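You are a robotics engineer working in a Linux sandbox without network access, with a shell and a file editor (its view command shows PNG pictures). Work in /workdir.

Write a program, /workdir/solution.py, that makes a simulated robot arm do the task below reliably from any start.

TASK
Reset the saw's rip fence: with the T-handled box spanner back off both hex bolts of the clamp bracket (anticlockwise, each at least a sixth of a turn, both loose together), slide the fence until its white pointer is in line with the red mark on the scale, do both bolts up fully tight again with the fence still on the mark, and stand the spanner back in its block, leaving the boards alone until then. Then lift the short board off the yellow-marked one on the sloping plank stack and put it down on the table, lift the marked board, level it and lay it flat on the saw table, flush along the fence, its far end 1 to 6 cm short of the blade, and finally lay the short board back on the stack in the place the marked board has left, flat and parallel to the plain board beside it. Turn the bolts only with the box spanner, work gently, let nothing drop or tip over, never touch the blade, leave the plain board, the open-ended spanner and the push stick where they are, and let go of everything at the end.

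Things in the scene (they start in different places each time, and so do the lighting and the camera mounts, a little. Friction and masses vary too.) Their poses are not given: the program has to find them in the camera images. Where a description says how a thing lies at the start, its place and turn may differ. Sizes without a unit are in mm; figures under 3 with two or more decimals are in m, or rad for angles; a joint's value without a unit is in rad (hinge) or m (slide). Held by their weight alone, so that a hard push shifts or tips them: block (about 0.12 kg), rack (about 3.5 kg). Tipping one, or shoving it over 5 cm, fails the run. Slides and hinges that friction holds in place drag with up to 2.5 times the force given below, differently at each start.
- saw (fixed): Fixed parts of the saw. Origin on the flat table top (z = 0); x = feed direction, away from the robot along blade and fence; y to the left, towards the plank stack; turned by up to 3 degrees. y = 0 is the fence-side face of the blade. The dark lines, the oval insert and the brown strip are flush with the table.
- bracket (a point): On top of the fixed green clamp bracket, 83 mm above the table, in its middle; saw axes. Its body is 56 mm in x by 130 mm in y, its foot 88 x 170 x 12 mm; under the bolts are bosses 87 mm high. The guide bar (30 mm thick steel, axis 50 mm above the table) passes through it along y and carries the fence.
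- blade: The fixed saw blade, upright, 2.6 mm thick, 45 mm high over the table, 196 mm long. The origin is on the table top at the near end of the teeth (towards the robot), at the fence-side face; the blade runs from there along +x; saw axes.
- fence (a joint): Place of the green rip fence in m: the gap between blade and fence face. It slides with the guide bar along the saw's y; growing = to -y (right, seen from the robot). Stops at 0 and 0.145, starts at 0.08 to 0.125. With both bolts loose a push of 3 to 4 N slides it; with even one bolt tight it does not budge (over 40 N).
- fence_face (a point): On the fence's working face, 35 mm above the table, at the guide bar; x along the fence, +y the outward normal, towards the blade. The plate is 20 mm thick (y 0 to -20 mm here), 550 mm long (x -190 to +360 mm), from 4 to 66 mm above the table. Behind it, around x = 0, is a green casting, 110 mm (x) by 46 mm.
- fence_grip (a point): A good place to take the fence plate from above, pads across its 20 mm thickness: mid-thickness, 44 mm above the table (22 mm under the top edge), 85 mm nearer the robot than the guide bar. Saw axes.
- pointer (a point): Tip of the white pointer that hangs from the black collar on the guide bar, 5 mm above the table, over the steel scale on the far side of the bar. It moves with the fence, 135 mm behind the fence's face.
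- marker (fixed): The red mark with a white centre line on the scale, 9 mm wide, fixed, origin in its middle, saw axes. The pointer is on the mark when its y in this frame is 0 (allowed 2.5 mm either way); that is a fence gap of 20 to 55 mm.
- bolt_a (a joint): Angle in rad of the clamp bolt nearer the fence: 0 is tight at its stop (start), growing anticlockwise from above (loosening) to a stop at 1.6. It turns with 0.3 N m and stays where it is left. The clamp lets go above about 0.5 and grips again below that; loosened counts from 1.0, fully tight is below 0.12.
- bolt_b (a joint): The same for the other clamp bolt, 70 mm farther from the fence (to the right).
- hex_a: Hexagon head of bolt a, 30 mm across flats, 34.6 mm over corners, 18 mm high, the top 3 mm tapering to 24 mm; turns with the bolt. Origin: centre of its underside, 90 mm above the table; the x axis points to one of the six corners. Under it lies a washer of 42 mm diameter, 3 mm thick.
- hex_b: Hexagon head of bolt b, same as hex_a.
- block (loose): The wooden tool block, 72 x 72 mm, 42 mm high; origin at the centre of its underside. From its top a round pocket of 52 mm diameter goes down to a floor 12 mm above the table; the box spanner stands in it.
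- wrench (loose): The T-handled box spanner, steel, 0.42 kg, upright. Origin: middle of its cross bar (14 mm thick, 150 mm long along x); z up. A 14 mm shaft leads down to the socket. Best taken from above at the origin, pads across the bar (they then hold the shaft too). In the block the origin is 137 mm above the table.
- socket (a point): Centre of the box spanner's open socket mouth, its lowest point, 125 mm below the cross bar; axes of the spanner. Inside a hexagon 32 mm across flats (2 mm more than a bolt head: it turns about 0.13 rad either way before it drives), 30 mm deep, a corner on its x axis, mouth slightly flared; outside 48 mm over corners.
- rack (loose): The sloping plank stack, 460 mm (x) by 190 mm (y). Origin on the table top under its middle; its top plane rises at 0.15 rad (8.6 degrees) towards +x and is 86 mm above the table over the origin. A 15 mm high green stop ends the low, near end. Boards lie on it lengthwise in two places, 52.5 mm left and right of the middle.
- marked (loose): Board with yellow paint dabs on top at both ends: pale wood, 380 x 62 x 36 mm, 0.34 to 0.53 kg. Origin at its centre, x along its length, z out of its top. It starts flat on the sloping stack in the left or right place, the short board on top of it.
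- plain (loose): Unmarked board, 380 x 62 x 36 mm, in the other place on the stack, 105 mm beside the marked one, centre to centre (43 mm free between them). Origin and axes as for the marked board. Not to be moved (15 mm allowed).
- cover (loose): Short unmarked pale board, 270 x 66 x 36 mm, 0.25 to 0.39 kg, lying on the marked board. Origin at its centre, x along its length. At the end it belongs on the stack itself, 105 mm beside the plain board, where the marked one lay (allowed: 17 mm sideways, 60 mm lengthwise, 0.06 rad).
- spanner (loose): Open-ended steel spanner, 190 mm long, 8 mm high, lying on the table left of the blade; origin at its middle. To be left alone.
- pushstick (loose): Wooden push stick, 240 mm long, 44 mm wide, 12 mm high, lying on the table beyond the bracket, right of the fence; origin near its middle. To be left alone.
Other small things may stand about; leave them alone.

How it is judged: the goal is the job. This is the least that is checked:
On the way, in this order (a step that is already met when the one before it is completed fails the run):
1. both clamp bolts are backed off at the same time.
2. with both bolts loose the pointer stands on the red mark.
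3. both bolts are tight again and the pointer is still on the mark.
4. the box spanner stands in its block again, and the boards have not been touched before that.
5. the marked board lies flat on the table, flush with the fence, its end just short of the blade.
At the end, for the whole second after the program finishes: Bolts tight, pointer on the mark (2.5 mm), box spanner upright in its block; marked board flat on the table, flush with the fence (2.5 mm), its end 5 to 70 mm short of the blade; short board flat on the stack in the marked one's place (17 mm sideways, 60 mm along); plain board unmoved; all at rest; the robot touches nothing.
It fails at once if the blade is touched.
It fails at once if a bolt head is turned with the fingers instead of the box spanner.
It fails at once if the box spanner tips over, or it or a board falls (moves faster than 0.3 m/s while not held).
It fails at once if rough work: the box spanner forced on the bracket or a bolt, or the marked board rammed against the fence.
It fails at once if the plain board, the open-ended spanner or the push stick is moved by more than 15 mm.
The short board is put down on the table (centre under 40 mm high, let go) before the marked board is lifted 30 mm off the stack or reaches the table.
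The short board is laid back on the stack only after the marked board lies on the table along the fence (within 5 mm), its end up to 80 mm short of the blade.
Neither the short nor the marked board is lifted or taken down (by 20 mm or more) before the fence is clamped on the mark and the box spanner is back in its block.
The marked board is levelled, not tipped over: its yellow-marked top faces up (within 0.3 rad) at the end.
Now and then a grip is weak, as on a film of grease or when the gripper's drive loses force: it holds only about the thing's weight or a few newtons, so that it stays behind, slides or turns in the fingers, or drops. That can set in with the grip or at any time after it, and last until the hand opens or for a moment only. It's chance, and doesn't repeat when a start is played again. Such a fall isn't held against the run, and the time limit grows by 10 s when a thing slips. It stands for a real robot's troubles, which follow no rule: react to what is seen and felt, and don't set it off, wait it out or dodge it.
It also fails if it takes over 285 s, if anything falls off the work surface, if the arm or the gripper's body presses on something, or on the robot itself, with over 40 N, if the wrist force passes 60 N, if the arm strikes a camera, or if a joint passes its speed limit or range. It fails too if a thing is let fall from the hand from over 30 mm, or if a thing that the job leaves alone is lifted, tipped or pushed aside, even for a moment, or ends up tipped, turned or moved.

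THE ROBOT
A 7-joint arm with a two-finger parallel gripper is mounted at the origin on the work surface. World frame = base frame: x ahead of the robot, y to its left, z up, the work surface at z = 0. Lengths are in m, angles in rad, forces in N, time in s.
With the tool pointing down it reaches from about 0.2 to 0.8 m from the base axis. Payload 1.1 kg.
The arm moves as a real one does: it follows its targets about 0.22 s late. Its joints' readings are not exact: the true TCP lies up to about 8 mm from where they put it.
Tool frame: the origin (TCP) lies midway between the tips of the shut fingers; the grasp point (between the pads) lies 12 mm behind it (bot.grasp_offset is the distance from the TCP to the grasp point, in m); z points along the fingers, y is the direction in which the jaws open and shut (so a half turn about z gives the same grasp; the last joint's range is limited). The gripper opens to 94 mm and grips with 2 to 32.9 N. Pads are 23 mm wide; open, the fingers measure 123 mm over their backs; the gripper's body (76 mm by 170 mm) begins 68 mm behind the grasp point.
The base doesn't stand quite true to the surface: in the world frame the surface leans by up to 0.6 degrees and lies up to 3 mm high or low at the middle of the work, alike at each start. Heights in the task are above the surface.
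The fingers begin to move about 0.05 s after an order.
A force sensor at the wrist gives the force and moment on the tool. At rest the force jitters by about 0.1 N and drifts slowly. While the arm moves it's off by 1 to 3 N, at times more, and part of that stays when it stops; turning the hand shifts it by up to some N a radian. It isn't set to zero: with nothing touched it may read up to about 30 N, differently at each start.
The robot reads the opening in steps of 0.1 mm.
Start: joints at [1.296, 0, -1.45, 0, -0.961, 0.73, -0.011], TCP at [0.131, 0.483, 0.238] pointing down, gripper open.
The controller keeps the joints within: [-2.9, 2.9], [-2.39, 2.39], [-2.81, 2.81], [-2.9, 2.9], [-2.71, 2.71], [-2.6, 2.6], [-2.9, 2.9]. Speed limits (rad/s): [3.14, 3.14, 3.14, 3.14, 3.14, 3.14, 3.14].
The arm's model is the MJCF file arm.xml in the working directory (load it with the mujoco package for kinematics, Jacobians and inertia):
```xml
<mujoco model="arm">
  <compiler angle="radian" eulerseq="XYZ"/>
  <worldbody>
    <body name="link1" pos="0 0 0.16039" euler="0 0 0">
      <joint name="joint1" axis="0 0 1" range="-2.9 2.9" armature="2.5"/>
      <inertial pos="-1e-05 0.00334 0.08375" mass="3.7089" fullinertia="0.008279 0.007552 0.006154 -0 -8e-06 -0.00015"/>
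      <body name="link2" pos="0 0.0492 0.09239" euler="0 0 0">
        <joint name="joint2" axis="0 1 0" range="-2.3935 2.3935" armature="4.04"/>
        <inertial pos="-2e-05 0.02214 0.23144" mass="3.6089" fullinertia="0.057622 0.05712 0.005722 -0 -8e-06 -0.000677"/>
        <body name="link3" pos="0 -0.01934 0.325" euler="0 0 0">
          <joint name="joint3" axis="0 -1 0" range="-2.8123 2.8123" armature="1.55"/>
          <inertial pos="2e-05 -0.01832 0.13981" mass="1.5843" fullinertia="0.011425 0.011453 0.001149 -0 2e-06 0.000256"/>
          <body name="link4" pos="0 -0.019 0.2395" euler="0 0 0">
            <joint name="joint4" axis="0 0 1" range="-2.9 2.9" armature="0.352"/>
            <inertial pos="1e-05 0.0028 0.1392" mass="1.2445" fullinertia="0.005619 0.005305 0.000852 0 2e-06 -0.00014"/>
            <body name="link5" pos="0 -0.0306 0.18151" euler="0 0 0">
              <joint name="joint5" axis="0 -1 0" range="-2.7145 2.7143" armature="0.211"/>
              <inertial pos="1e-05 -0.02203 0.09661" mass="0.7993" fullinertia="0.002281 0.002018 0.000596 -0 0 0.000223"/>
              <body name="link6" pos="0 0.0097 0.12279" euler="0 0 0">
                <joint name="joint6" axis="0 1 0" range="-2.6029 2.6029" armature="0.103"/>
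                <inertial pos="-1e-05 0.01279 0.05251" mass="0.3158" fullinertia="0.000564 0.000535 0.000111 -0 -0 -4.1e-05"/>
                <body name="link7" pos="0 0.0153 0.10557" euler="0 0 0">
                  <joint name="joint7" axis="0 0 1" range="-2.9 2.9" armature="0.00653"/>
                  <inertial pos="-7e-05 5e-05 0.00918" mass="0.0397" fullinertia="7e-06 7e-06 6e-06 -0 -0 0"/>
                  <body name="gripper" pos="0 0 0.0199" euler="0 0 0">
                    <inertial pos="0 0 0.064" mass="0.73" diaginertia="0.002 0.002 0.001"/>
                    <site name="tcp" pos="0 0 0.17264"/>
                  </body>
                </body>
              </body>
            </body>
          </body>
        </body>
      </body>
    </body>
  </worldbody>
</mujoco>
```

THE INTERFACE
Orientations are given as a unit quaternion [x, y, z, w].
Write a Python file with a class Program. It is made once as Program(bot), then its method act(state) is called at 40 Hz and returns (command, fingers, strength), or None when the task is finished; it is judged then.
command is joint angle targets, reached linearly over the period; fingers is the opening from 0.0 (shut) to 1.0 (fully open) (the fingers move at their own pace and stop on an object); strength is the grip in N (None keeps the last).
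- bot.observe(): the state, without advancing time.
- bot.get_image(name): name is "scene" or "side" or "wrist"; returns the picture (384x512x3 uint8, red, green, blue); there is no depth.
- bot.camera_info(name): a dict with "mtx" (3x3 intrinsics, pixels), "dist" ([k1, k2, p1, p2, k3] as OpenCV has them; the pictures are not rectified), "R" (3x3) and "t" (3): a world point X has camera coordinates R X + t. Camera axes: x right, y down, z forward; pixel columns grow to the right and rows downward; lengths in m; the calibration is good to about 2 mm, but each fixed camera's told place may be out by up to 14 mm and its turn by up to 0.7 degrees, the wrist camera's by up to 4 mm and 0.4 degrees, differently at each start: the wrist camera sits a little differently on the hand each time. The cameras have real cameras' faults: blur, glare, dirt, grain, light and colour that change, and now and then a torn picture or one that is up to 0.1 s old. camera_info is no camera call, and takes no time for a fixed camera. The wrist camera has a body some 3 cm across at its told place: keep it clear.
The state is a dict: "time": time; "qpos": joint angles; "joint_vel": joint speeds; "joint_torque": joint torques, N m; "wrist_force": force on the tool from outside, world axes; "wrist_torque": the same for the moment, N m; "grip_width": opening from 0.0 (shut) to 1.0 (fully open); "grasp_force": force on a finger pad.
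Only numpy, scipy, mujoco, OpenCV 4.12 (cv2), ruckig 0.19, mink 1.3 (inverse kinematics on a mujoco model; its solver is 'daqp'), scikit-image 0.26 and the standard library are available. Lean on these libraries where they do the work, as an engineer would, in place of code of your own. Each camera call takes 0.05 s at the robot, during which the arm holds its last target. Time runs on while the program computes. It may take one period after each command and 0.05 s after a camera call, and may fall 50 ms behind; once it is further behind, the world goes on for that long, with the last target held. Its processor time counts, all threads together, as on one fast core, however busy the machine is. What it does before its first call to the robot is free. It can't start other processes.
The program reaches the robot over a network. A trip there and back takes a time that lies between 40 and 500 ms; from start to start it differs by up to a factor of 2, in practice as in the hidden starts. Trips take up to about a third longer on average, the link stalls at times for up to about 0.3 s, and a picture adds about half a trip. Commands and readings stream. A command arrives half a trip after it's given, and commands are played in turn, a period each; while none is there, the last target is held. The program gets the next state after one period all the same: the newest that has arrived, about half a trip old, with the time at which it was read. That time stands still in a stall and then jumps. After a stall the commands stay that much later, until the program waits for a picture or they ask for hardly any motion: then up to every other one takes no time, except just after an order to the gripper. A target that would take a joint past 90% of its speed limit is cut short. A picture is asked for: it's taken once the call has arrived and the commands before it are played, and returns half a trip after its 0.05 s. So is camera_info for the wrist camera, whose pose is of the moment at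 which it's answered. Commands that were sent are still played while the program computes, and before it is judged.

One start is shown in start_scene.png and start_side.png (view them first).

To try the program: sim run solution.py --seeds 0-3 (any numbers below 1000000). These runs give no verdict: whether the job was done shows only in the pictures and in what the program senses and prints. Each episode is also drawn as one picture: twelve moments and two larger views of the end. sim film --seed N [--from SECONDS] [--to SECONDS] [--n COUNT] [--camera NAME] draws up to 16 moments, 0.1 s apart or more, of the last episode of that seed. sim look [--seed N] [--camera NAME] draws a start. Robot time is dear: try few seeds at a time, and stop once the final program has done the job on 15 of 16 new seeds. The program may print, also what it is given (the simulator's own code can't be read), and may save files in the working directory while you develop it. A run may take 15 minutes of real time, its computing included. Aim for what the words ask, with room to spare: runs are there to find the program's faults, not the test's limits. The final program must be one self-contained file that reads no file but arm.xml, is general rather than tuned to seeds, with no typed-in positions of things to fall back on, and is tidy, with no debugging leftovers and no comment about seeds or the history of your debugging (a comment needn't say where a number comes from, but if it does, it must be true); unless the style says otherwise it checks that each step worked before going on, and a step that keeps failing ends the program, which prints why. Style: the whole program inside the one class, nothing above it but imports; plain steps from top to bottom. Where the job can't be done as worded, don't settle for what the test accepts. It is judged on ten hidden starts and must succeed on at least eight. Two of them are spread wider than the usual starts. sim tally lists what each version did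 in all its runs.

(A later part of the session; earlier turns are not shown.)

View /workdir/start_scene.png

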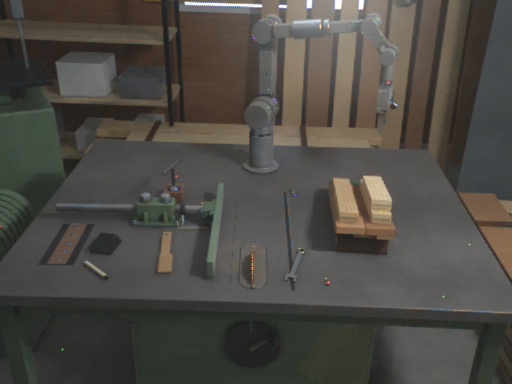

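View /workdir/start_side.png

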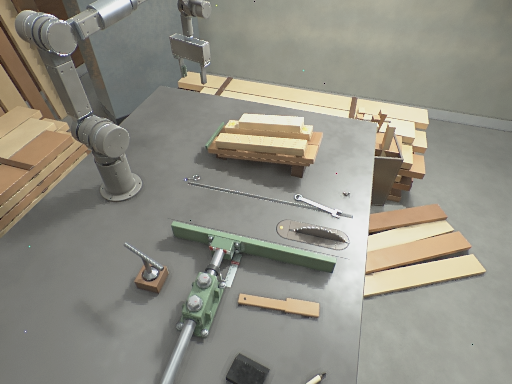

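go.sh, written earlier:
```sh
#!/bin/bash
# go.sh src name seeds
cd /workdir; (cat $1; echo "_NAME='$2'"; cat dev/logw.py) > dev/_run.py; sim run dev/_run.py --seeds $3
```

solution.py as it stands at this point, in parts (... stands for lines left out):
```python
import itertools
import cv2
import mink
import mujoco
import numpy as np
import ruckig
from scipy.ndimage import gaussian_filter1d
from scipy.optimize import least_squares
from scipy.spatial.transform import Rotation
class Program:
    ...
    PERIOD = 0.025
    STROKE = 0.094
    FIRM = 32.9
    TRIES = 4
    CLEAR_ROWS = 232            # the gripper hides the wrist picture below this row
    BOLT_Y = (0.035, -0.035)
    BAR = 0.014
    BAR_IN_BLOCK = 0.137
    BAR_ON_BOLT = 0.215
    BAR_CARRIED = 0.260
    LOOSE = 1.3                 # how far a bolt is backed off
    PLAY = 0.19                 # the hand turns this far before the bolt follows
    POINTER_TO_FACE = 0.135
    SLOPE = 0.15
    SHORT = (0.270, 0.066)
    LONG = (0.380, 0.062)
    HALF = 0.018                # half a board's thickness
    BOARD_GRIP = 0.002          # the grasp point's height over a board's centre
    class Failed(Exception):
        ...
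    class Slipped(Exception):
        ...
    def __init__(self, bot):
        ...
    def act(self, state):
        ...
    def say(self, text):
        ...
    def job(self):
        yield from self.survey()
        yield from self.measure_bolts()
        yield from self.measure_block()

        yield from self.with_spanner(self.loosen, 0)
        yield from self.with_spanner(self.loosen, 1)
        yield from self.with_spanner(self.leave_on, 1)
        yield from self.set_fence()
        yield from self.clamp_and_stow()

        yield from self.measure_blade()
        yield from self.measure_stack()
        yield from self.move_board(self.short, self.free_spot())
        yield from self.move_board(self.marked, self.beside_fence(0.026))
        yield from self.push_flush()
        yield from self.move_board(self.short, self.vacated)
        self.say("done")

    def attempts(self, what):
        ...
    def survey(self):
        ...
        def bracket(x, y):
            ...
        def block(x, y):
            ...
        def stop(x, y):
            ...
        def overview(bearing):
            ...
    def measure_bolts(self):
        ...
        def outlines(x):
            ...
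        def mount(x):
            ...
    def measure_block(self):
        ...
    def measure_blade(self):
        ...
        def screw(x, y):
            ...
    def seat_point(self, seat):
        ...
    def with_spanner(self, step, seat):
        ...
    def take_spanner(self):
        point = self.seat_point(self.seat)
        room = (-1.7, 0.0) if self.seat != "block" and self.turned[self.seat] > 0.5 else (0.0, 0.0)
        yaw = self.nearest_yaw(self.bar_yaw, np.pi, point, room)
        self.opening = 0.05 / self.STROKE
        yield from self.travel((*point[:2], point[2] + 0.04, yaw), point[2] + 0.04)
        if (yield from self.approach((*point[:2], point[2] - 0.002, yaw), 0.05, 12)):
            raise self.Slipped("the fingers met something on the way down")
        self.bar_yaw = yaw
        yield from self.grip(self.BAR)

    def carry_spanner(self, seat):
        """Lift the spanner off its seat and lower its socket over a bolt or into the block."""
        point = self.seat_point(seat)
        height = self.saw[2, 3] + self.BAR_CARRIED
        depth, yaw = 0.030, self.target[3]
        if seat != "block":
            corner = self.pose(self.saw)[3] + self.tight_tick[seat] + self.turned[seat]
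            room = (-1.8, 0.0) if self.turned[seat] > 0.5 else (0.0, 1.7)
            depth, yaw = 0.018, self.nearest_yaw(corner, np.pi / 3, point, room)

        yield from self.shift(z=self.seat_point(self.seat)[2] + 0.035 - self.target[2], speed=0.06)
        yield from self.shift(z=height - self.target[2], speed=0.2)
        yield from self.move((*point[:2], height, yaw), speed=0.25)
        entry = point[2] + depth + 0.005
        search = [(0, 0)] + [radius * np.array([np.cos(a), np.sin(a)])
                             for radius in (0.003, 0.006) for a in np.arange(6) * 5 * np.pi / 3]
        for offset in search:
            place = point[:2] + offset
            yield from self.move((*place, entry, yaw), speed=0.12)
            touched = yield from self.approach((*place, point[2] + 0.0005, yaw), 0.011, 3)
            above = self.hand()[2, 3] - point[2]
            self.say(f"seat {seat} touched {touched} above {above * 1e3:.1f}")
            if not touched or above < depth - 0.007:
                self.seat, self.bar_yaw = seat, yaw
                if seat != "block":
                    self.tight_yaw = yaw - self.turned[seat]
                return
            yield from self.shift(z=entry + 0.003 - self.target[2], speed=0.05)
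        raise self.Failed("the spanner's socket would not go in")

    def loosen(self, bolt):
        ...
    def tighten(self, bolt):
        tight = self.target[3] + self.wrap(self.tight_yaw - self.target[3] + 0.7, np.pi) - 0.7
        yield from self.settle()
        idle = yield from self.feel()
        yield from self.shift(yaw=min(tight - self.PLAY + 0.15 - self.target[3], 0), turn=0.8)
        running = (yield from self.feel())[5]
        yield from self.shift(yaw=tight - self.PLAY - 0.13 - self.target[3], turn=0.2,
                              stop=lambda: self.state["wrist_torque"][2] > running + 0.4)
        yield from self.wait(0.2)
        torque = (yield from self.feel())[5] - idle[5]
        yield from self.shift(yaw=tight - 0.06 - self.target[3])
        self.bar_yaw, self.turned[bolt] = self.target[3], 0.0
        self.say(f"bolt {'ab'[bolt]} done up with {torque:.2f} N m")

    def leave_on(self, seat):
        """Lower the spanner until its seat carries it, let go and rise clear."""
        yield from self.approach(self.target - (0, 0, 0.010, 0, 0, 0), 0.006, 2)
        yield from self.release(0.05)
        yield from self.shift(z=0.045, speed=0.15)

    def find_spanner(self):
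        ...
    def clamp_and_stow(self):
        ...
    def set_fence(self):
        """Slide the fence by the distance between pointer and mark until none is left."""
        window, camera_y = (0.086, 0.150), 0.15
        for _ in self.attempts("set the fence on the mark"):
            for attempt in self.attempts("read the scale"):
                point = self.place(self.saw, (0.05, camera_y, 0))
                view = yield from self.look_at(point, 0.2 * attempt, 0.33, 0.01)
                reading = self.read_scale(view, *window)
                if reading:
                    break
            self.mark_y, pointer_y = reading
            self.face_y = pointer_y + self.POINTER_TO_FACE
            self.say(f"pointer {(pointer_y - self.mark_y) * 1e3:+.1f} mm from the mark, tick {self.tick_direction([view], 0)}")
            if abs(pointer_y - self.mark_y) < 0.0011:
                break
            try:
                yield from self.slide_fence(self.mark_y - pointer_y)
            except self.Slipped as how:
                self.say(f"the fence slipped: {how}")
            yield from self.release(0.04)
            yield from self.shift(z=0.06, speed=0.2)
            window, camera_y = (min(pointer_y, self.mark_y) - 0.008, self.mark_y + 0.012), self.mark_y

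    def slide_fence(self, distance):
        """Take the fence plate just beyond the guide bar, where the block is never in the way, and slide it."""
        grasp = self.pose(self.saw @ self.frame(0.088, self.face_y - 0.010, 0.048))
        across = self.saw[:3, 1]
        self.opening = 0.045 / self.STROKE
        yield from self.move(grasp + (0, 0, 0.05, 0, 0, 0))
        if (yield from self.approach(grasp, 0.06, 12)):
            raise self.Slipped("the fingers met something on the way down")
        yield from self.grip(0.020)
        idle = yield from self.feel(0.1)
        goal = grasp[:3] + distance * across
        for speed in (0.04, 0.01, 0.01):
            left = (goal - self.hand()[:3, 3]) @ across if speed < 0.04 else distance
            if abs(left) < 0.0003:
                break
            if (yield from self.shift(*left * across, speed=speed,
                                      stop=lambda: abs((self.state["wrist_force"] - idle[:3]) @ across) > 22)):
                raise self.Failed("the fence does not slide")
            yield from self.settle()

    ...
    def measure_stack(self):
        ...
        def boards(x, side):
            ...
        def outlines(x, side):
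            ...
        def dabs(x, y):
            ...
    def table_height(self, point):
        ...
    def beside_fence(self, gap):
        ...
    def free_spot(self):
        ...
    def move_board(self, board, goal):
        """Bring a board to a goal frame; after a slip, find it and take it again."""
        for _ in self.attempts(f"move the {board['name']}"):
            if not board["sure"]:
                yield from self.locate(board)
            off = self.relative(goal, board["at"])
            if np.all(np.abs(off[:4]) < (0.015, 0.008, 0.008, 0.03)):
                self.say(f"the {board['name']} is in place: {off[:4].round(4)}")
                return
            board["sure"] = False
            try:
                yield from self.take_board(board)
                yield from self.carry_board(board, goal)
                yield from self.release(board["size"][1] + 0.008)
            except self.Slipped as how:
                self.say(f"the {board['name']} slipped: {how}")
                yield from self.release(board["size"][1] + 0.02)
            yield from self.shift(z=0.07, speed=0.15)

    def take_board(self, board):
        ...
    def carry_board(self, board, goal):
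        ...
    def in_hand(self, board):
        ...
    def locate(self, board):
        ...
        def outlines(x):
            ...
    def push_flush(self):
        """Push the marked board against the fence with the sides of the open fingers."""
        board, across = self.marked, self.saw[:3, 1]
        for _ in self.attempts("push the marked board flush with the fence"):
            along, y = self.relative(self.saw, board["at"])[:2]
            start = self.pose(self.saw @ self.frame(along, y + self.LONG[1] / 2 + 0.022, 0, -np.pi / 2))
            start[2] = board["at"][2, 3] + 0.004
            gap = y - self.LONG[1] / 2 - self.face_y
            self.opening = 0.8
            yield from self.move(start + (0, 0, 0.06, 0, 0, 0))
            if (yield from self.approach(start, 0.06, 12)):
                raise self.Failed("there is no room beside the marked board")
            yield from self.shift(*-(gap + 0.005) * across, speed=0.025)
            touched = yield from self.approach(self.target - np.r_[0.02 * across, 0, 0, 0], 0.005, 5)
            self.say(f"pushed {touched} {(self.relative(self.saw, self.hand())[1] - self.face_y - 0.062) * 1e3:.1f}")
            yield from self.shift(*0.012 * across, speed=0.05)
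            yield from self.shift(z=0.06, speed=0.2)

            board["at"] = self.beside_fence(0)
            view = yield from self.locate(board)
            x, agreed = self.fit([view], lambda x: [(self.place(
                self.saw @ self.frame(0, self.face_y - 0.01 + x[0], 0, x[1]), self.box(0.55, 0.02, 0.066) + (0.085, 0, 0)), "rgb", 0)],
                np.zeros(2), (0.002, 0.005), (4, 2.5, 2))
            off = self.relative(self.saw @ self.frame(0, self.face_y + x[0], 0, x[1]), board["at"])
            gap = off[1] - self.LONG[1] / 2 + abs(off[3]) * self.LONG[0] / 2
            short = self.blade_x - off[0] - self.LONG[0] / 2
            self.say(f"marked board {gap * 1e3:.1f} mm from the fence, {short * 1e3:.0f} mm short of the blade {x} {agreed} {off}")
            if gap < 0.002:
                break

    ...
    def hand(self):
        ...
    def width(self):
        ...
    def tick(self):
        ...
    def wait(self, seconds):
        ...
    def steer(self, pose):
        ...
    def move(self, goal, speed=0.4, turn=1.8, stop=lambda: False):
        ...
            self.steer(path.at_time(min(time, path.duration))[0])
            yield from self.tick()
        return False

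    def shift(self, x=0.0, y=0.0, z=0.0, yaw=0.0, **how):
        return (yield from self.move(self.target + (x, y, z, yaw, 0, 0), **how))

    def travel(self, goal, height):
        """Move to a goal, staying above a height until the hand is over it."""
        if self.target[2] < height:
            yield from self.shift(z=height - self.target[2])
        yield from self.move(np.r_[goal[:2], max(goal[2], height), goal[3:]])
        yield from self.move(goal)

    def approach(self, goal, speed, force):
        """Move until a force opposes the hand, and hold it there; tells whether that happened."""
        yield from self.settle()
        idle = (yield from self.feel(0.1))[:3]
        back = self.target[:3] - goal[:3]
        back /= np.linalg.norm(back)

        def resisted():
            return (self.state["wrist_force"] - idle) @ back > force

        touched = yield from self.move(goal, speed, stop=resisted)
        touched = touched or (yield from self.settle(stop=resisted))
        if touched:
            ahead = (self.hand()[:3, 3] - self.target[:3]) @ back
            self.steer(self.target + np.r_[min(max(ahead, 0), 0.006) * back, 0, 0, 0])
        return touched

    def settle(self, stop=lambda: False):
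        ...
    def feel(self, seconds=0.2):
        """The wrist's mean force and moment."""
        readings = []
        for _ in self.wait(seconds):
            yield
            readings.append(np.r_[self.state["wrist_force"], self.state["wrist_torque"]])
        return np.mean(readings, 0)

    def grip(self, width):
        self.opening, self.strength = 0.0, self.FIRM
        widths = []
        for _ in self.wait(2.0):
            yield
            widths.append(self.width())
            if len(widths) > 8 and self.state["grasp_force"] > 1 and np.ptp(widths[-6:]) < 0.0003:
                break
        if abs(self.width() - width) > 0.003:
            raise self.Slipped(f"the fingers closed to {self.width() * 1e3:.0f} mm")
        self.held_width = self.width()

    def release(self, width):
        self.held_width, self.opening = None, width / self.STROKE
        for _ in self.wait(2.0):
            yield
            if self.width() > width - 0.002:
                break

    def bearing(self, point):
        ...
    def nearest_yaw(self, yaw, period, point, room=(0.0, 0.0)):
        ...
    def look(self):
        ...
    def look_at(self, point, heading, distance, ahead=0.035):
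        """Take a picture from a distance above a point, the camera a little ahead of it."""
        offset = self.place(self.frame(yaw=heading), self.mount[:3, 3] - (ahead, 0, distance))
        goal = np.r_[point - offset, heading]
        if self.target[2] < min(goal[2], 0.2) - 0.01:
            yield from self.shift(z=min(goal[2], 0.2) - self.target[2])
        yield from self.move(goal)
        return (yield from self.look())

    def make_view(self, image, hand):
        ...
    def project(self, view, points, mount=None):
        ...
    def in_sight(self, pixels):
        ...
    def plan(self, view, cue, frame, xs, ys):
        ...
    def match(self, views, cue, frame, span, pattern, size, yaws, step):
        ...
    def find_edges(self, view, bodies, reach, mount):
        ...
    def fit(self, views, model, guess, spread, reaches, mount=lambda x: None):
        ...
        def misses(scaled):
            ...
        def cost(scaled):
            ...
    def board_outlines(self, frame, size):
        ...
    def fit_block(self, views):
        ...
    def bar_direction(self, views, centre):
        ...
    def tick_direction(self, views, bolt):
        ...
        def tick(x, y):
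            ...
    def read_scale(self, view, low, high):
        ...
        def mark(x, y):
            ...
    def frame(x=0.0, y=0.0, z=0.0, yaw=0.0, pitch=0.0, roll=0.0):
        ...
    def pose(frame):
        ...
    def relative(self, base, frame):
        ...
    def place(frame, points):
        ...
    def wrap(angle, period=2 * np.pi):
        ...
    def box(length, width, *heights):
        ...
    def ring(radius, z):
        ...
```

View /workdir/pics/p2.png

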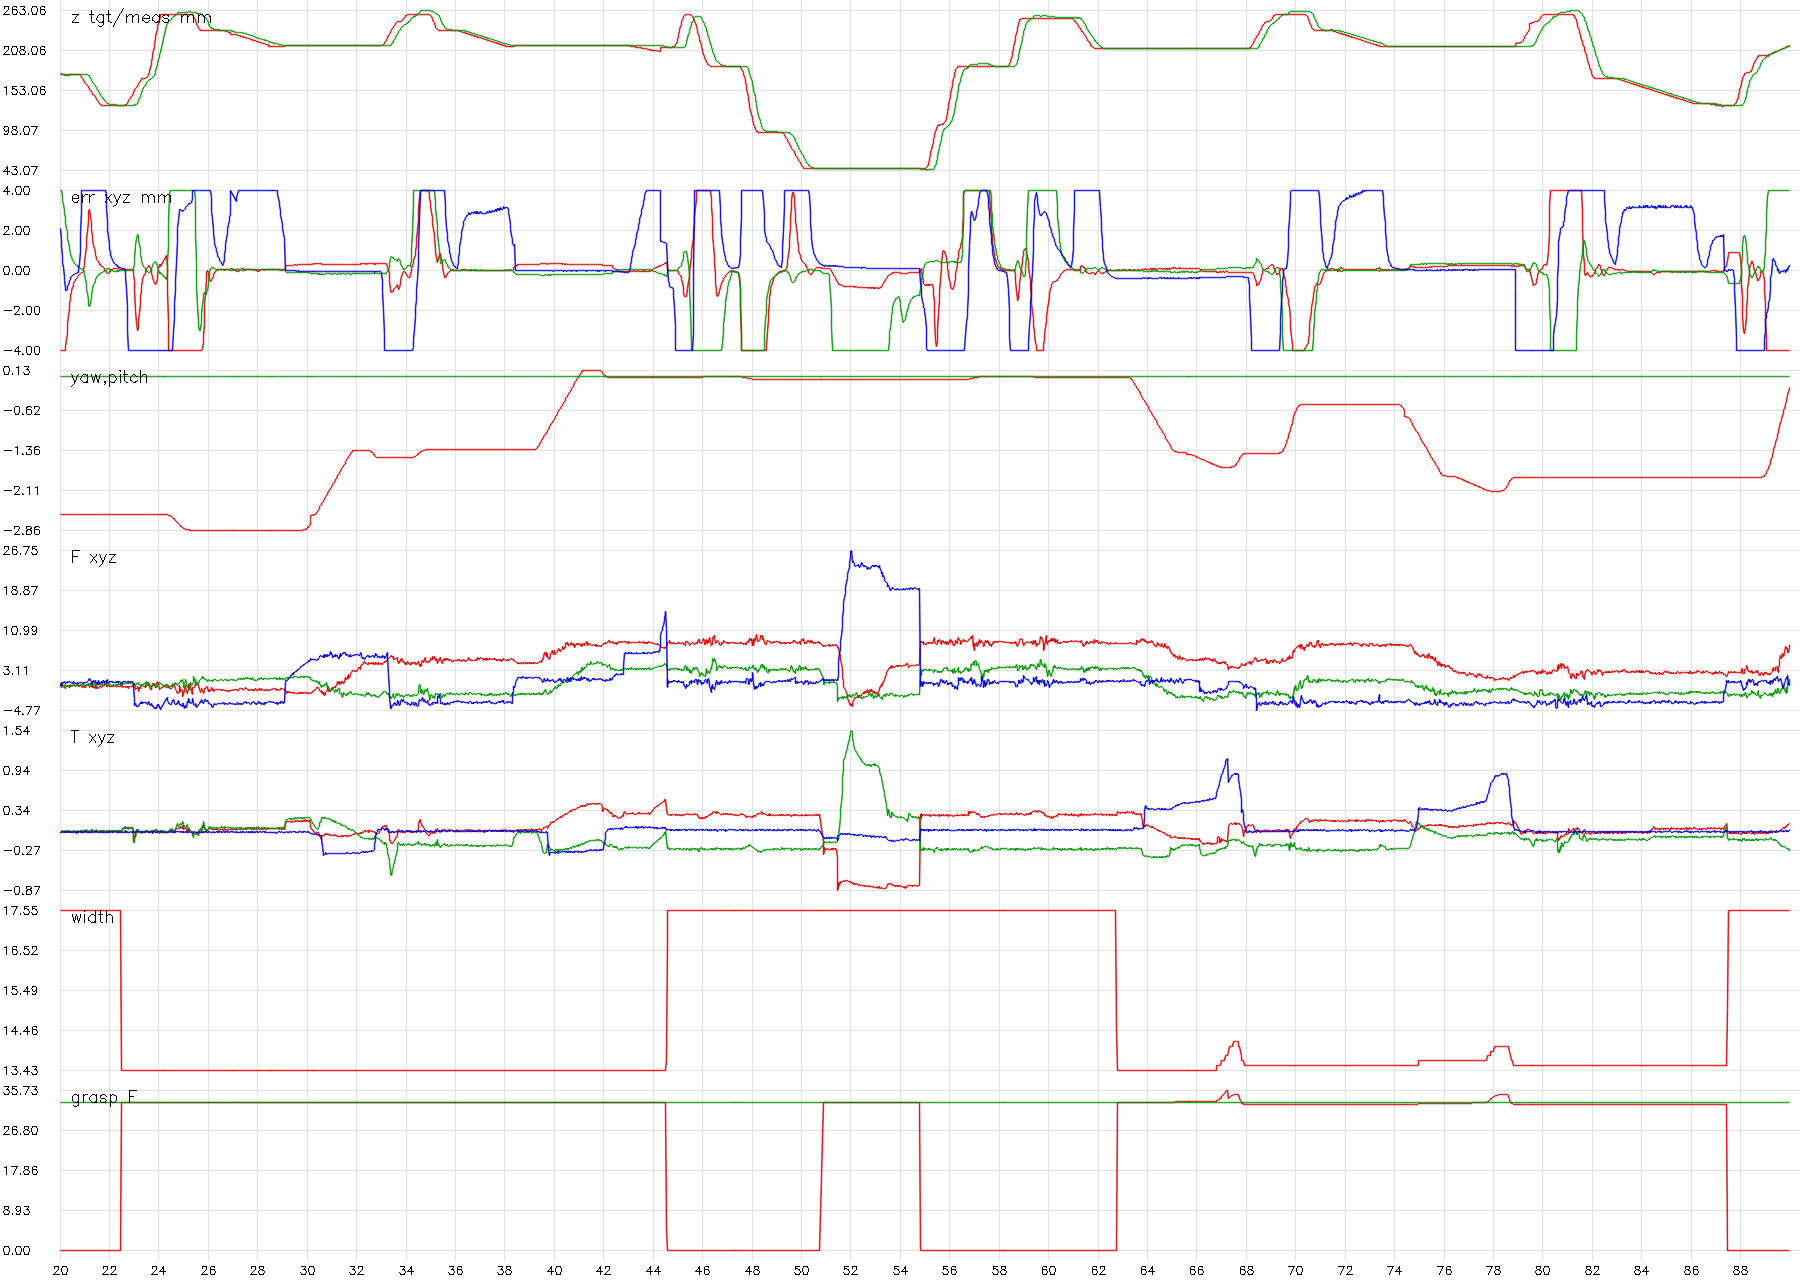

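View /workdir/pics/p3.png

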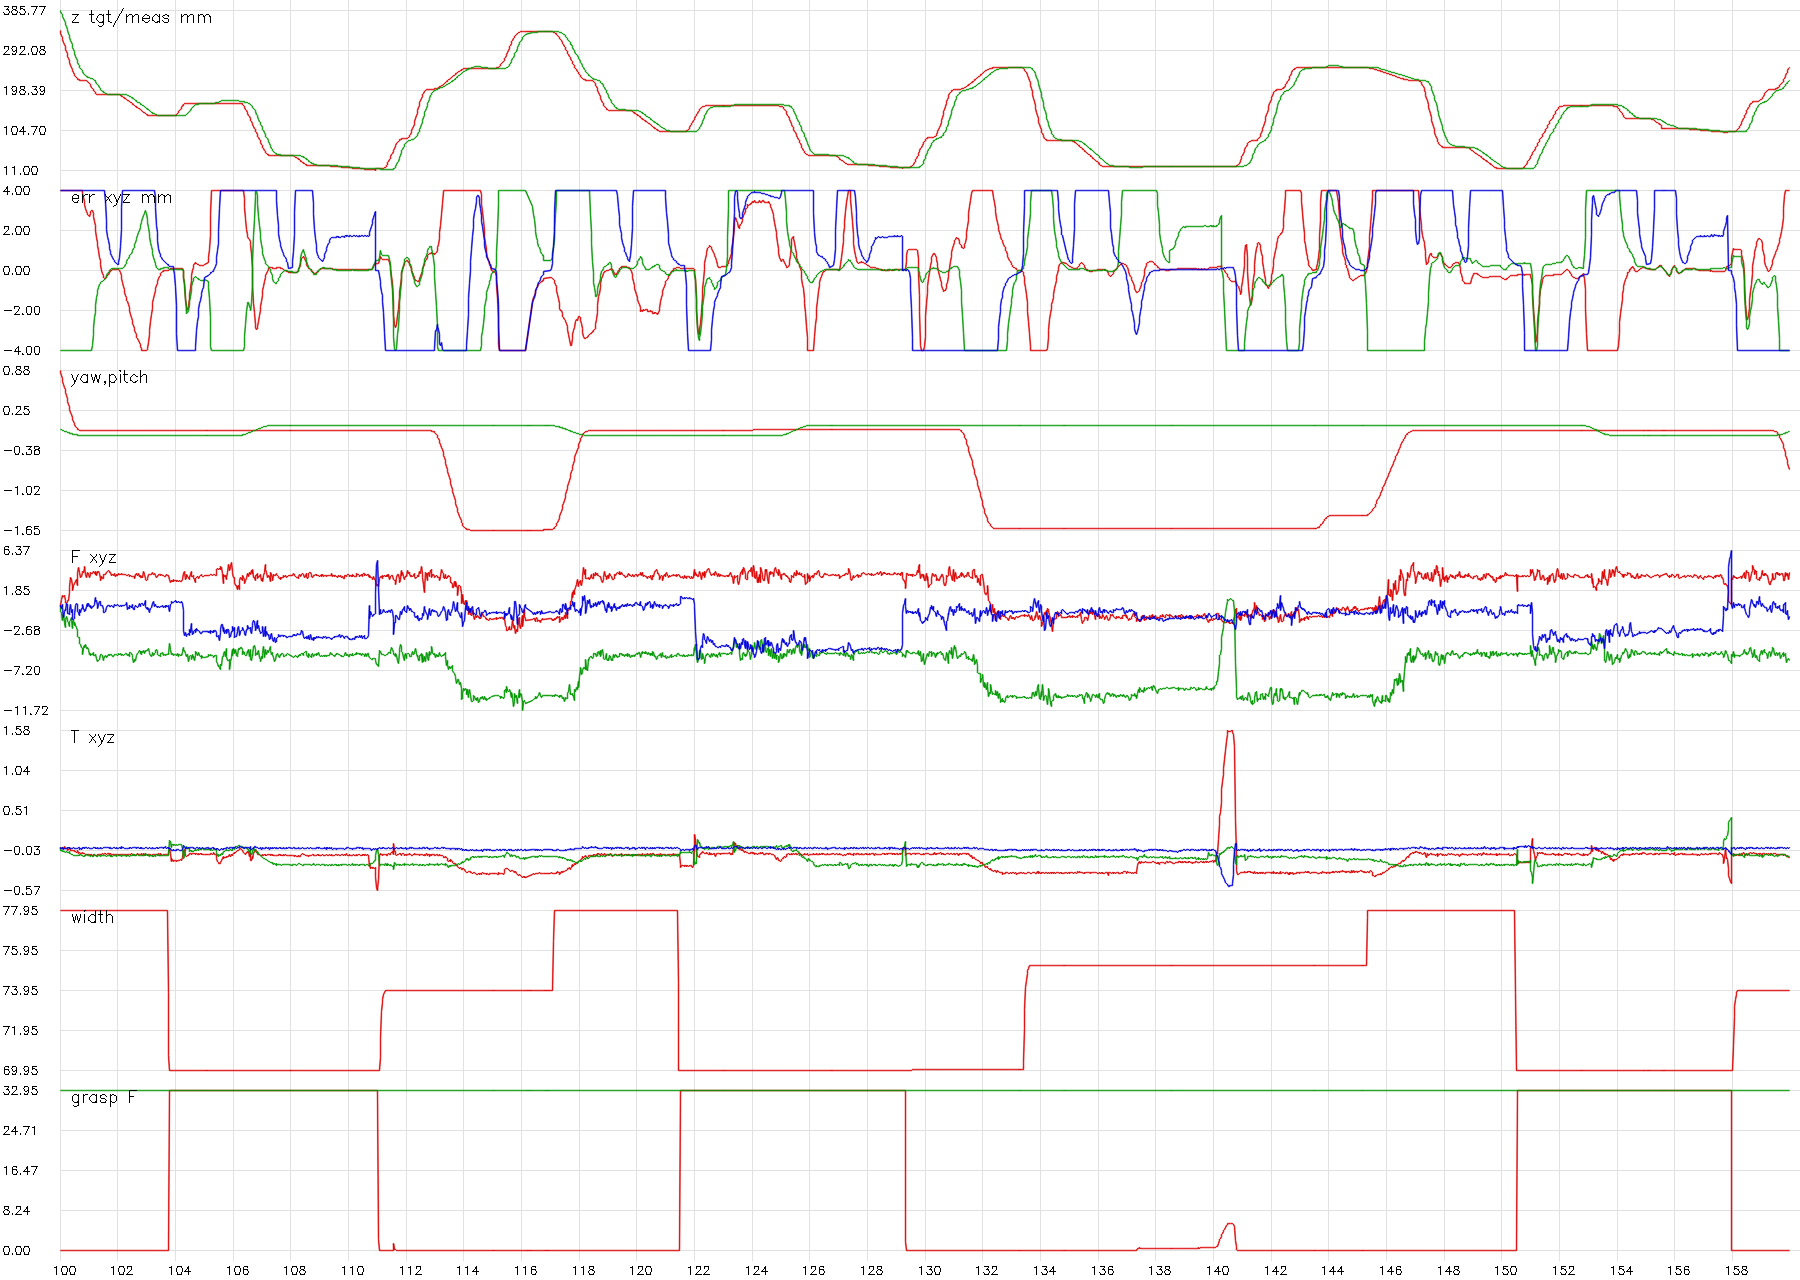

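```bash
cd /workdir; cat > dev/ed.py <<'E'
def edit(pairs,path='solution.py'):
    s=open(path).read()
    for a,b in pairs:
        assert s.count(a)==1,(s.count(a),a)
        s=s.replace(a,b)
    open(path,'w').write(s)
def swap(start,end,new,path='solution.py'):
    s=open(path).read(); a=s.index(start); b=s.index(end,a+1)
    open(path,'w').write(s[:a]+new+s[b:])
E
python - <<'E'
import sys; sys.path.insert(0,'dev')
from ed import *
swap("    def travel(","    def approach(",'''    def travel(self, goal, over=0.0):
        """Move to a goal at no less than a height, and without slanting through the space that things reach into."""
        level = max(over, min(max(self.target[2], goal[2]), self.ABOVE_ALL))
        if self.target[2] < level - 0.002:
            yield from self.shift(z=level - self.target[2])
        yield from self.move(np.r_[goal[:2], max(goal[2], level), goal[3:]])
        yield from self.move(goal)

''')
edit([("    BAR_CARRIED = 0.260\n","    BAR_CARRIED = 0.260\n    ABOVE_ALL = 0.255\n"),
('''        goal = np.r_[point - offset, heading]
        if self.target[2] < min(goal[2], 0.2) - 0.01:
            yield from self.shift(z=min(goal[2], 0.2) - self.target[2])
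        yield from self.move(goal)
''','''        yield from self.travel(np.r_[point - offset, heading])
'''),
("point[2] + 0.04, yaw), point[2] + 0.04)","point[2] + 0.04, yaw))"),
("        self.bar_yaw = yaw\n        yield from self.grip(self.BAR)","        self.bar_yaw, self.resting = yaw, True\n        yield from self.grip(self.BAR)"),
("self.seat, self.bar_yaw = seat, yaw","self.seat, self.bar_yaw, self.resting = seat, yaw, touched"),
("        yield from self.approach(self.target - (0, 0, 0.010, 0, 0, 0), 0.006, 2)","        if not self.resting:\n            yield from self.approach(self.target - (0, 0, 0.010, 0, 0, 0), 0.005, 2)"),
("self.PLAY - 0.13 -","self.PLAY - 0.08 -"),("running + 0.4)","running + 0.3)"),
("self.grip(0.020)","self.grip(0.020, 8)"),
("def grip(self, width):\n        self.opening, self.strength = 0.0, self.FIRM","def grip(self, width, strength=FIRM):\n        self.opening, self.strength = 0.0, strength"),
("yield from self.move(grasp + (0, 0, 0.05, 0, 0, 0))","yield from self.travel(grasp + (0, 0, 0.05, 0, 0, 0))"),
('board["size"][1] + 0.008)','board["size"][1] + 0.016)'),("beside_fence(0.026)","beside_fence(0.030)"),
("yield from self.shift(z=0.07, speed=0.15)","yield from self.shift(z=0.035, speed=0.06)"),
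("            yield from self.shift(z=0.06, speed=0.2)\n            window","            yield from self.shift(z=0.035, speed=0.08)\n            window"),
("yield from self.move(start + (0, 0, 0.06, 0, 0, 0))","yield from self.travel(start + (0, 0, 0.05, 0, 0, 0))"),
("        self.held_width, self.opening = None, width / self.STROKE","        self.held_width, self.opening, self.strength = None, width / self.STROKE, self.FIRM"),
])
E
dev/go.sh solution.py d 1-6 | grep -v "drawn"
```

```text
seed 1: ran (167.2 s, 1.39 s of it while the program computed)
  peaks (forces smoothed over 0.04 s; joint_speed as a share of its limit): {'wrist_N': 16.93, 'joint_speed': 0.72}
  printed:
    tag 1079
      4.8 s  survey 0.62 0.89 0.78
     15.7 s  bolts [ 0.5066 -0.3125 -0.0033  0.0399  0.0029 -0.0012 -0.0006 -0.0001  0.0004  0.0014] 0.98 [0.360000000000003, -0.2199999999999975]
     20.6 s  block [ 0.3747 -0.2326 -0.0035  1.5295] 0.82
     20.6 s  bar 1.66 9.2 2.59
     31.2 s  seat 0 touched False above 0.7
     34.7 s  bolt a backed off with 0.32 N m
     40.6 s  seat 1 touched False above 0.5
     44.0 s  bolt b backed off with 0.34 N m
     49.2 s  scale 0.87 69 0.1750 0.1103
     49.2 s  pointer -64.8 mm from the mark, tick 1.620000000000004
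     60.3 s  scale 0.90 80 0.1745 0.1755
     60.3 s  pointer +1.0 mm from the mark, tick 1.6400000000000046
     70.1 s  bolt b done up with 0.77 N m
     75.8 s  seat 0 touched False above 0.9
     80.7 s  bolt a done up with 0.70 N m
     88.1 s  seat block touched False above 0.9
     93.1 s  scale 0.75 66 0.1758 0.1762
     93.1 s  bolts at [0. 0.] rad, pointer +0.5 mm from the mark
     95.4 s  blade 35.0 0.198
    101.6 s  stack 27.5 1.0 [0.5611 0.3806 0.0797 0.0354 0.0049] 0.89
    101.6 s  spot [ 0.397  0.581 -0.006] clutter 0.014
    108.0 s  in hand (array([ 0.0001,  0.0037, -0.0007,  0.0089]), np.float64(0.9649122807017544))
    111.1 s  in hand (array([-0.0001,  0.0034, -0.0008,  0.0124]), np.float64(1.0))
    114.2 s  down True -1.0
    118.6 s  locate [0.0001 0.0005 0.0007 0.0003] 1.00
    118.6 s  the short board is in place: [0.0001 0.0005 0.0007 0.0003]
    121.0 s  locate [-0.0002 -0.0003  0.0023 -0.0013] 1.00
    127.5 s  in hand (array([-0.    ,  0.0013,  0.0003,  0.0107]), np.float64(1.0))
    131.3 s  in hand (array([-0.0001,  0.001 ,  0.0009,  0.0089]), np.float64(1.0))
    133.6 s  down True 2.7
    138.2 s  locate [-0.0004 -0.0008  0.0018  0.0007] 0.99
    138.2 s  the marked board is in place: [-0.0004 -0.0008  0.0018  0.0007]
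    145.7 s  pushed True 10.9
    149.0 s  locate [ 0.0007 -0.0013  0.0021 -0.0023] 0.98
    149.0 s  marked board -0.7 mm from the fence, 34 mm short of the blade [-0.0004 -0.0011] 0.9642857142857143 [-0.0264  0.0301  0.0187 -0.0012  0.      0.    ]
    156.8 s  in hand (array([-0.0002,  0.0021,  0.0007,  0.0083]), np.float64(0.9827586206896551))
    159.1 s  in hand (array([-0.    ,  0.0014, -0.0004,  0.0105]), np.float64(1.0))
    161.5 s  down True 2.2
    165.8 s  locate [0.0007 0.0003 0.0018 0.0001] 1.00
    165.8 s  the short board is in place: [0.0007 0.0003 0.0018 0.0001]
    165.8 s  done
seed 2: ran (182.05 s, 1.28 s of it while the program computed)
  peaks (forces smoothed over 0.04 s; joint_speed as a share of its limit): {'wrist_N': 17.26, 'joint_speed': 0.7}
  printed:
    tag 5750
      4.8 s  survey 0.68 0.72 0.71
     15.7 s  bolts [ 0.4641 -0.4141 -0.0035 -0.0518 -0.0002 -0.0023 -0.001  -0.0011 -0.0033  0.0005] 0.95 [0.360000000000003, -0.2399999999999975]
     20.8 s  block [ 0.3543 -0.3267 -0.0037  1.5431] 0.80
     20.8 s  bar 1.54 8.3 0.65
     31.7 s  seat 0 touched False above 1.2
     35.2 s  bolt a backed off with 0.30 N m
     40.7 s  seat 1 touched False above 0.4
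     44.1 s  bolt b backed off with 0.28 N m
     49.6 s  scale 0.51 86 0.1860 0.1233
     49.6 s  pointer -62.7 mm from the mark, tick 1.6000000000000034
     60.9 s  scale 0.82 81 0.1857 0.1860
     60.9 s  pointer +0.3 mm from the mark, tick 1.6400000000000046
     70.6 s  bolt b done up with 0.84 N m
     76.3 s  seat 0 touched False above 1.6
     81.6 s  bolt a done up with 0.77 N m
     88.8 s  seat block touched False above 0.9
     94.3 s  scale 0.75 63 0.1862 0.1865
     94.3 s  bolts at [0. 0.] rad, pointer +0.3 mm from the mark
     96.7 s  blade 54.1 0.196
    102.9 s  stack 34.2 -1.0 [ 0.5483  0.3205  0.0792 -0.0369 -0.0043] 0.91
    102.9 s  spot [ 0.36   0.534 -0.007] clutter 0.014
    109.4 s  in hand (array([ 0.0006,  0.0041, -0.0005,  0.0068]), np.float64(1.0))
    112.8 s  in hand (array([ 0.0005,  0.0036, -0.0001,  0.0085]), np.float64(1.0))
    115.8 s  down True -1.4
    120.5 s  locate [0.0002 0.0005 0.0001 0.0005] 1.00
    120.5 s  the short board is in place: [0.0002 0.0005 0.0001 0.0005]
    123.0 s  locate [-0.0002 -0.0015  0.0013  0.0013] 0.98
    129.8 s  in hand (array([ 0.0006,  0.0027, -0.0011,  0.0045]), np.float64(1.0))
    133.4 s  in hand (array([ 0.0005,  0.0026, -0.0009,  0.0095]), np.float64(1.0))
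    136.0 s  down True 0.8
    140.5 s  locate [ 0.     -0.0005  0.0008 -0.    ] 0.99
    140.5 s  the marked board is in place: [ 0.     -0.0005  0.0008 -0.    ]
    148.1 s  pushed True 10.6
    151.6 s  locate [ 0.0005 -0.0011  0.0012 -0.0002] 0.58
    153.0 s  locate [ 0.0006 -0.0011  0.0013 -0.0006] 0.68
    153.0 s  marked board -0.9 mm from the fence, 34 mm short of the blade [-0.0001  0.0003] 0.7830188679245284 [-0.0284  0.0299  0.0178 -0.0009  0.      0.    ]
    159.5 s  the short board slipped: the fingers went from 66 to 55 mm
    164.1 s  locate [-0.0022 -0.0011 -0.0001 -0.0006] 1.00
    171.4 s  in hand (array([ 0.0007,  0.0031, -0.0016,  0.0083]), np.float64(1.0))
    174.1 s  in hand (array([ 0.0006,  0.0021, -0.0019,  0.0014]), np.float64(1.0))
    176.5 s  down True 1.9
    180.7 s  locate [ 0.0005  0.0007  0.001  -0.0006] 0.99
    180.7 s  the short board is in place: [ 0.0005  0.0007  0.001  -0.0006]
    180.7 s  done
seed 3: ran (168.34 s, 1.41 s of it while the program computed)
  peaks (forces smoothed over 0.04 s; joint_speed as a share of its limit): {'wrist_N': 16.2, 'joint_speed': 0.76}
  printed:
    tag 3660
      4.7 s  survey 0.77 0.85 0.73
     15.5 s  bolts [ 0.5119 -0.3711 -0.0023  0.0004  0.0002  0.0004 -0.0001  0.0001  0.0004  0.001 ] 0.99 [0.360000000000003, -0.25999999999999757]
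     20.4 s  block [ 0.3724 -0.3359 -0.0027  1.5481] 0.87
     20.4 s  bar 2.40 12.1 2.80
     31.2 s  seat 0 touched False above 0.6
     34.7 s  bolt a backed off with 0.28 N m
     40.6 s  seat 1 touched False above 0.8
     44.0 s  bolt b backed off with 0.28 N m
     49.2 s  scale 0.68 70 0.1755 0.1023
     49.2 s  pointer -73.3 mm from the mark, tick 1.6400000000000043
     60.4 s  scale 0.81 70 0.1750 0.1758
     60.4 s  pointer +0.8 mm from the mark, tick 1.6000000000000036
     70.1 s  bolt b done up with 0.95 N m
     75.8 s  seat 0 touched False above 1.2
     81.1 s  bolt a done up with 0.69 N m
     88.7 s  seat block touched False above 0.9
     93.4 s  scale 0.79 67 0.1763 0.1768
     93.4 s  bolts at [0.02 0.02] rad, pointer +0.5 mm from the mark
     95.8 s  blade 54.7 0.197
    101.8 s  stack 39.8 -1.0 [ 0.5333  0.3319  0.0828 -0.0879  0.0007] 0.73
    101.8 s  spot [ 0.38   0.552 -0.003] clutter 0.017
    108.1 s  in hand (array([ 0.0001,  0.0023, -0.0003,  0.0062]), np.float64(1.0))
    111.4 s  in hand (array([-0.    ,  0.0022,  0.0003,  0.0107]), np.float64(1.0))
    114.3 s  down True -1.5
    118.8 s  locate [ 0.0001  0.0004 -0.0015  0.0011] 1.00
    118.8 s  the short board is in place: [ 0.0001  0.0004 -0.0015  0.0011]
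    121.4 s  locate [ 0.0001 -0.0007 -0.0002 -0.0002] 0.97
    127.7 s  in hand (array([ 0.0001,  0.0027, -0.0011,  0.0075]), np.float64(1.0))
    131.3 s  in hand (array([ 0.    ,  0.0025, -0.0007,  0.01  ]), np.float64(1.0))
    133.9 s  down True 0.4
    138.3 s  locate [-0.0002 -0.0009  0.0005 -0.0006] 1.00
    138.3 s  the marked board is in place: [-0.0002 -0.0009  0.0005 -0.0006]
    145.6 s  pushed True 10.7
    149.0 s  locate [ 0.0002 -0.0011  0.0009 -0.0008] 0.61
    149.0 s  marked board -0.7 mm from the fence, 35 mm short of the blade [-0.0003 -0.0018] 0.8571428571428571 [-0.0279  0.0301  0.0184  0.001   0.      0.    ]
    157.1 s  in hand (array([ 0.0001,  0.003 , -0.0017,  0.0098]), np.float64(1.0))
    159.8 s  in hand (array([ 0.    ,  0.0022, -0.0019,  0.004 ]), np.float64(1.0))
    162.6 s  down True 0.3
    167.0 s  locate [ 0.0016  0.0006 -0.0005 -0.0007] 0.99
    167.0 s  the short board is in place: [ 0.0016  0.0006 -0.0005 -0.0007]
    167.0 s  done
seed 4: ran (165.37 s, 1.19 s of it while the program computed)
  peaks (forces smoothed over 0.04 s; joint_speed as a share of its limit): {'wrist_N': 16.04, 'joint_speed': 0.65}
  printed:
    tag 6223
      4.7 s  survey 0.88 0.79 0.77
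     15.6 s  bolts [ 0.5345 -0.3665 -0.0065 -0.0461  0.0003  0.0008 -0.0002 -0.0003  0.0002  0.0008] 0.99 [0.34000000000000297, -0.2199999999999975]
     20.4 s  block [ 0.436  -0.2267 -0.0066 -0.0176] 0.79
     20.4 s  bar 2.08 8.8 0.65
     31.0 s  seat 0 touched False above 0.6
     34.5 s  bolt a backed off with 0.28 N m
     40.0 s  seat 1 touched False above 0.8
     43.4 s  bolt b backed off with 0.25 N m
     48.6 s  scale 0.66 66 0.1733 0.0960
     48.6 s  pointer -77.3 mm from the mark, tick 1.6000000000000034
     60.1 s  scale 0.53 78 0.1730 0.1738
     60.1 s  pointer +0.8 mm from the mark, tick 1.620000000000004
     69.6 s  bolt b done up with 0.62 N m
     75.6 s  seat 0 touched False above 1.2
     80.5 s  bolt a done up with 0.75 N m
     87.7 s  seat block touched False above 0.9
     92.5 s  scale 0.59 81 0.1738 0.1743
     92.5 s  bolts at [ 0.02 -0.02] rad, pointer +0.5 mm from the mark
     94.8 s  blade 61.5 0.198
    101.1 s  stack 50.3 -1.0 [0.4916 0.4187 0.0774 0.0281 0.0053] 0.93
    101.1 s  spot [ 0.547  0.212 -0.009] clutter 0.033
    107.4 s  in hand (array([ 0.0001,  0.0033, -0.0001,  0.0111]), np.float64(1.0))
    110.5 s  in hand (array([ 0.0001,  0.0026, -0.0003,  0.0098]), np.float64(1.0))
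    113.3 s  down True 0.8
    117.9 s  locate [ 0.001   0.0003  0.0011 -0.    ] 1.00
    117.9 s  the short board is in place: [ 0.001   0.0003  0.0011 -0.    ]
    120.1 s  locate [-0.0004 -0.001   0.0003  0.    ] 0.99
    126.4 s  in hand (array([0.0002, 0.0023, 0.0035, 0.0085]), np.float64(1.0))
    130.1 s  in hand (array([-0.    ,  0.0023,  0.005 ,  0.0121]), np.float64(1.0))
    132.7 s  down True 0.8
    137.1 s  locate [ 0.0004 -0.0003  0.0006  0.0047] 0.99
    137.1 s  the marked board is in place: [ 0.0004 -0.0003  0.0006  0.0047]
    144.3 s  pushed True 11.0
    147.8 s  locate [ 0.001  -0.0007  0.001  -0.0002] 0.62
    147.8 s  marked board -0.7 mm from the fence, 34 mm short of the blade [ 0.0002 -0.0011] 0.7410714285714286 [-0.0261  0.0301  0.0181  0.0009  0.      0.    ]
    155.1 s  in hand (array([ 0.0003,  0.0023, -0.0016,  0.0026]), np.float64(0.9827586206896551))
    157.3 s  in hand (array([ 0.0001,  0.0021, -0.0005,  0.009 ]), np.float64(1.0))
    159.9 s  down True 1.0
    164.1 s  locate [ 0.0002  0.0007  0.     -0.0005] 0.99
    164.1 s  the short board is in place: [ 0.0002  0.0007  0.     -0.0005]
    164.1 s  done
seed 5: ran (187.02 s, 1.39 s of it while the program computed)
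  peaks (forces smoothed over 0.04 s; joint_speed as a share of its limit): {'wrist_N': 14.79, 'joint_speed': 0.76}
  printed:
    tag 8466
      4.8 s  survey 0.81 0.83 0.84
     15.6 s  bolts [ 0.5193 -0.3007 -0.0044 -0.0331 -0.0008  0.0027  0.0005 -0.0006 -0.0014 -0.0015] 1.00 [0.34000000000000297, -0.2599999999999975]
     20.5 s  block [ 0.398  -0.3031 -0.0041  1.546 ] 0.88
     20.5 s  bar 1.98 11.7 2.97
     31.2 s  seat 0 touched False above 0.5
     34.6 s  bolt a backed off with 0.36 N m
     41.2 s  seat 1 touched False above 0.9
     44.6 s  bolt b backed off with 0.59 N m
     49.5 s  scale 0.86 98 0.1735 0.1330
     49.5 s  pointer -40.5 mm from the mark, tick 1.5800000000000043
     60.2 s  scale 0.89 78 0.1733 0.1735
     60.2 s  pointer +0.3 mm from the mark, tick 1.6000000000000036
     69.6 s  bolt b done up with 1.27 N m
     75.3 s  seat 0 touched False above 0.9
     80.2 s  bolt a done up with 1.18 N m
     87.5 s  seat block touched False above 0.8
     92.6 s  scale 0.78 75 0.1738 0.1738
     92.6 s  bolts at [0. 0.] rad, pointer +0.0 mm from the mark
     94.8 s  blade 41.8 0.196
    101.0 s  stack 30.3 1.0 [ 0.5786  0.3258  0.0777 -0.002   0.011 ] 0.82
    101.0 s  spot [ 0.419  0.532 -0.008] clutter 0.011
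    107.6 s  in hand (array([-0.0019, -0.0006,  0.0005,  0.0418]), np.float64(0.7368421052631579))
    107.9 s  the short board slipped: the fingers went from 66 to 59 mm
    112.1 s  locate [-0.003   0.0018  0.0012 -0.0022] 1.00
    118.3 s  in hand (array([0.0005, 0.0033, 0.0009, 0.0173]), np.float64(1.0))
    121.4 s  in hand (array([0.0003, 0.0026, 0.0014, 0.0115]), np.float64(1.0))
    124.2 s  down True 0.2
    128.6 s  locate [0.0003 0.0007 0.0006 0.0011] 1.00
    128.6 s  the short board is in place: [0.0003 0.0007 0.0006 0.0011]
    130.9 s  locate [-0.0008 -0.0001  0.0017 -0.0006] 1.00
    137.7 s  in hand (array([ 0.0005,  0.0024, -0.0007,  0.0099]), np.float64(1.0))
    141.2 s  in hand (array([0.0003, 0.002 , 0.0002, 0.0081]), np.float64(1.0))
    143.6 s  down True 1.3
    148.1 s  locate [ 0.0004 -0.0003  0.0011  0.0002] 0.99
    148.1 s  the marked board is in place: [ 0.0004 -0.0003  0.0011  0.0002]
    155.6 s  pushed True 10.4
    158.9 s  locate [ 0.0014 -0.0011  0.0014 -0.0003] 0.75
    158.9 s  marked board -1.2 mm from the fence, 34 mm short of the blade [ 0.0001 -0.0004] 0.8214285714285714 [-0.0276  0.0298  0.0173  0.0001  0.      0.    ]
    165.1 s  the short board slipped: the fingers went from 66 to 62 mm
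    169.6 s  locate [-0.0025 -0.0006 -0.0002 -0.0016] 1.00
    176.7 s  in hand (array([0.0004, 0.0032, 0.0008, 0.0146]), np.float64(1.0))
    179.0 s  in hand (array([0.0005, 0.0021, 0.0002, 0.0093]), np.float64(0.9827586206896551))
    181.4 s  down True 1.8
    185.7 s  locate [ 0.      0.0009  0.0012 -0.0008] 1.00
    185.7 s  the short board is in place: [ 0.      0.0009  0.0012 -0.0008]
    185.7 s  done
seed 6: ran (171.84 s, 1.47 s of it while the program computed)
  peaks (forces smoothed over 0.04 s; joint_speed as a share of its limit): {'wrist_N': 16.44, 'joint_speed': 0.66}
  printed:
    tag 9821
      5.0 s  survey 0.37 0.79 0.71
     16.1 s  bolts [ 0.5185 -0.3832 -0.0018 -0.0185 -0.0005  0.0001 -0.0001 -0.0004 -0.0011  0.0022] 0.93 [0.34000000000000297, -0.2399999999999975]
     21.2 s  block [ 0.3438 -0.2894 -0.0023  1.4691] 0.78
     21.2 s  bar 1.82 9.9 2.40
     32.0 s  seat 0 touched False above 1.0
     35.5 s  bolt a backed off with 0.35 N m
     41.6 s  seat 1 touched False above 0.7
     45.1 s  bolt b backed off with 0.46 N m
     50.4 s  scale 0.54 58 0.1825 0.1045
     50.4 s  pointer -78.0 mm from the mark, tick 1.6400000000000043
     61.9 s  scale 0.75 38 0.1820 0.1828
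     61.9 s  pointer +0.8 mm from the mark, tick 1.6000000000000036
     71.7 s  bolt b done up with 0.97 N m
     77.5 s  seat 0 touched False above 1.4
     82.8 s  bolt a done up with 0.57 N m
     90.3 s  seat block touched False above 0.8
     95.2 s  scale 0.68 59 0.1835 0.1840
     95.2 s  bolts at [0. 0.] rad, pointer +0.5 mm from the mark
     97.5 s  blade 55.6 0.198
    104.2 s  stack 38.1 -1.0 [0.4532 0.4054 0.0825 0.0138 0.0071] 0.65
    104.2 s  spot [ 0.299  0.609 -0.003] clutter 0.015
    110.7 s  in hand (array([-0.0003,  0.0031,  0.0014,  0.0026]), np.float64(1.0))
    114.1 s  in hand (array([-0.0005,  0.0024,  0.003 ,  0.001 ]), np.float64(0.9310344827586207))
    117.2 s  down True -1.7
    121.6 s  locate [-0.0005  0.0002 -0.0007 -0.0001] 1.00
    121.6 s  the short board is in place: [-0.0005  0.0002 -0.0007 -0.0001]
    124.1 s  locate [-0.0001 -0.0009  0.0011 -0.0002] 0.98
    130.8 s  in hand (array([-0.0014, -0.0009,  0.0006,  0.0009]), np.float64(0.7068965517241379))
    134.8 s  in hand (array([-0.0001,  0.0027, -0.0003,  0.0114]), np.float64(1.0))
    137.3 s  down True 1.5
    141.7 s  locate [-0.0001 -0.0009  0.0016  0.0009] 0.99
    141.7 s  the marked board is in place: [-0.0001 -0.0009  0.0016  0.0009]
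    149.3 s  pushed True 11.1
    152.7 s  locate [ 0.0003 -0.0013  0.0016 -0.0014] 0.69
    152.7 s  marked board -0.7 mm from the fence, 35 mm short of the blade [-0.0006 -0.0014] 0.7787610619469026 [-0.0268  0.0303  0.0189 -0.      0.      0.    ]
    160.9 s  in hand (array([-0.0002,  0.0026,  0.0004,  0.0032]), np.float64(0.896551724137931))
    163.6 s  in hand (array([-0.0003,  0.0017, -0.0008,  0.0006]), np.float64(1.0))
    166.2 s  down True 1.4
    170.5 s  locate [ 0.0019  0.0001  0.0007 -0.001 ] 1.00
    170.5 s  the short board is in place: [ 0.0019  0.0001  0.0007 -0.001 ]
    170.5 s  done
6 run
```

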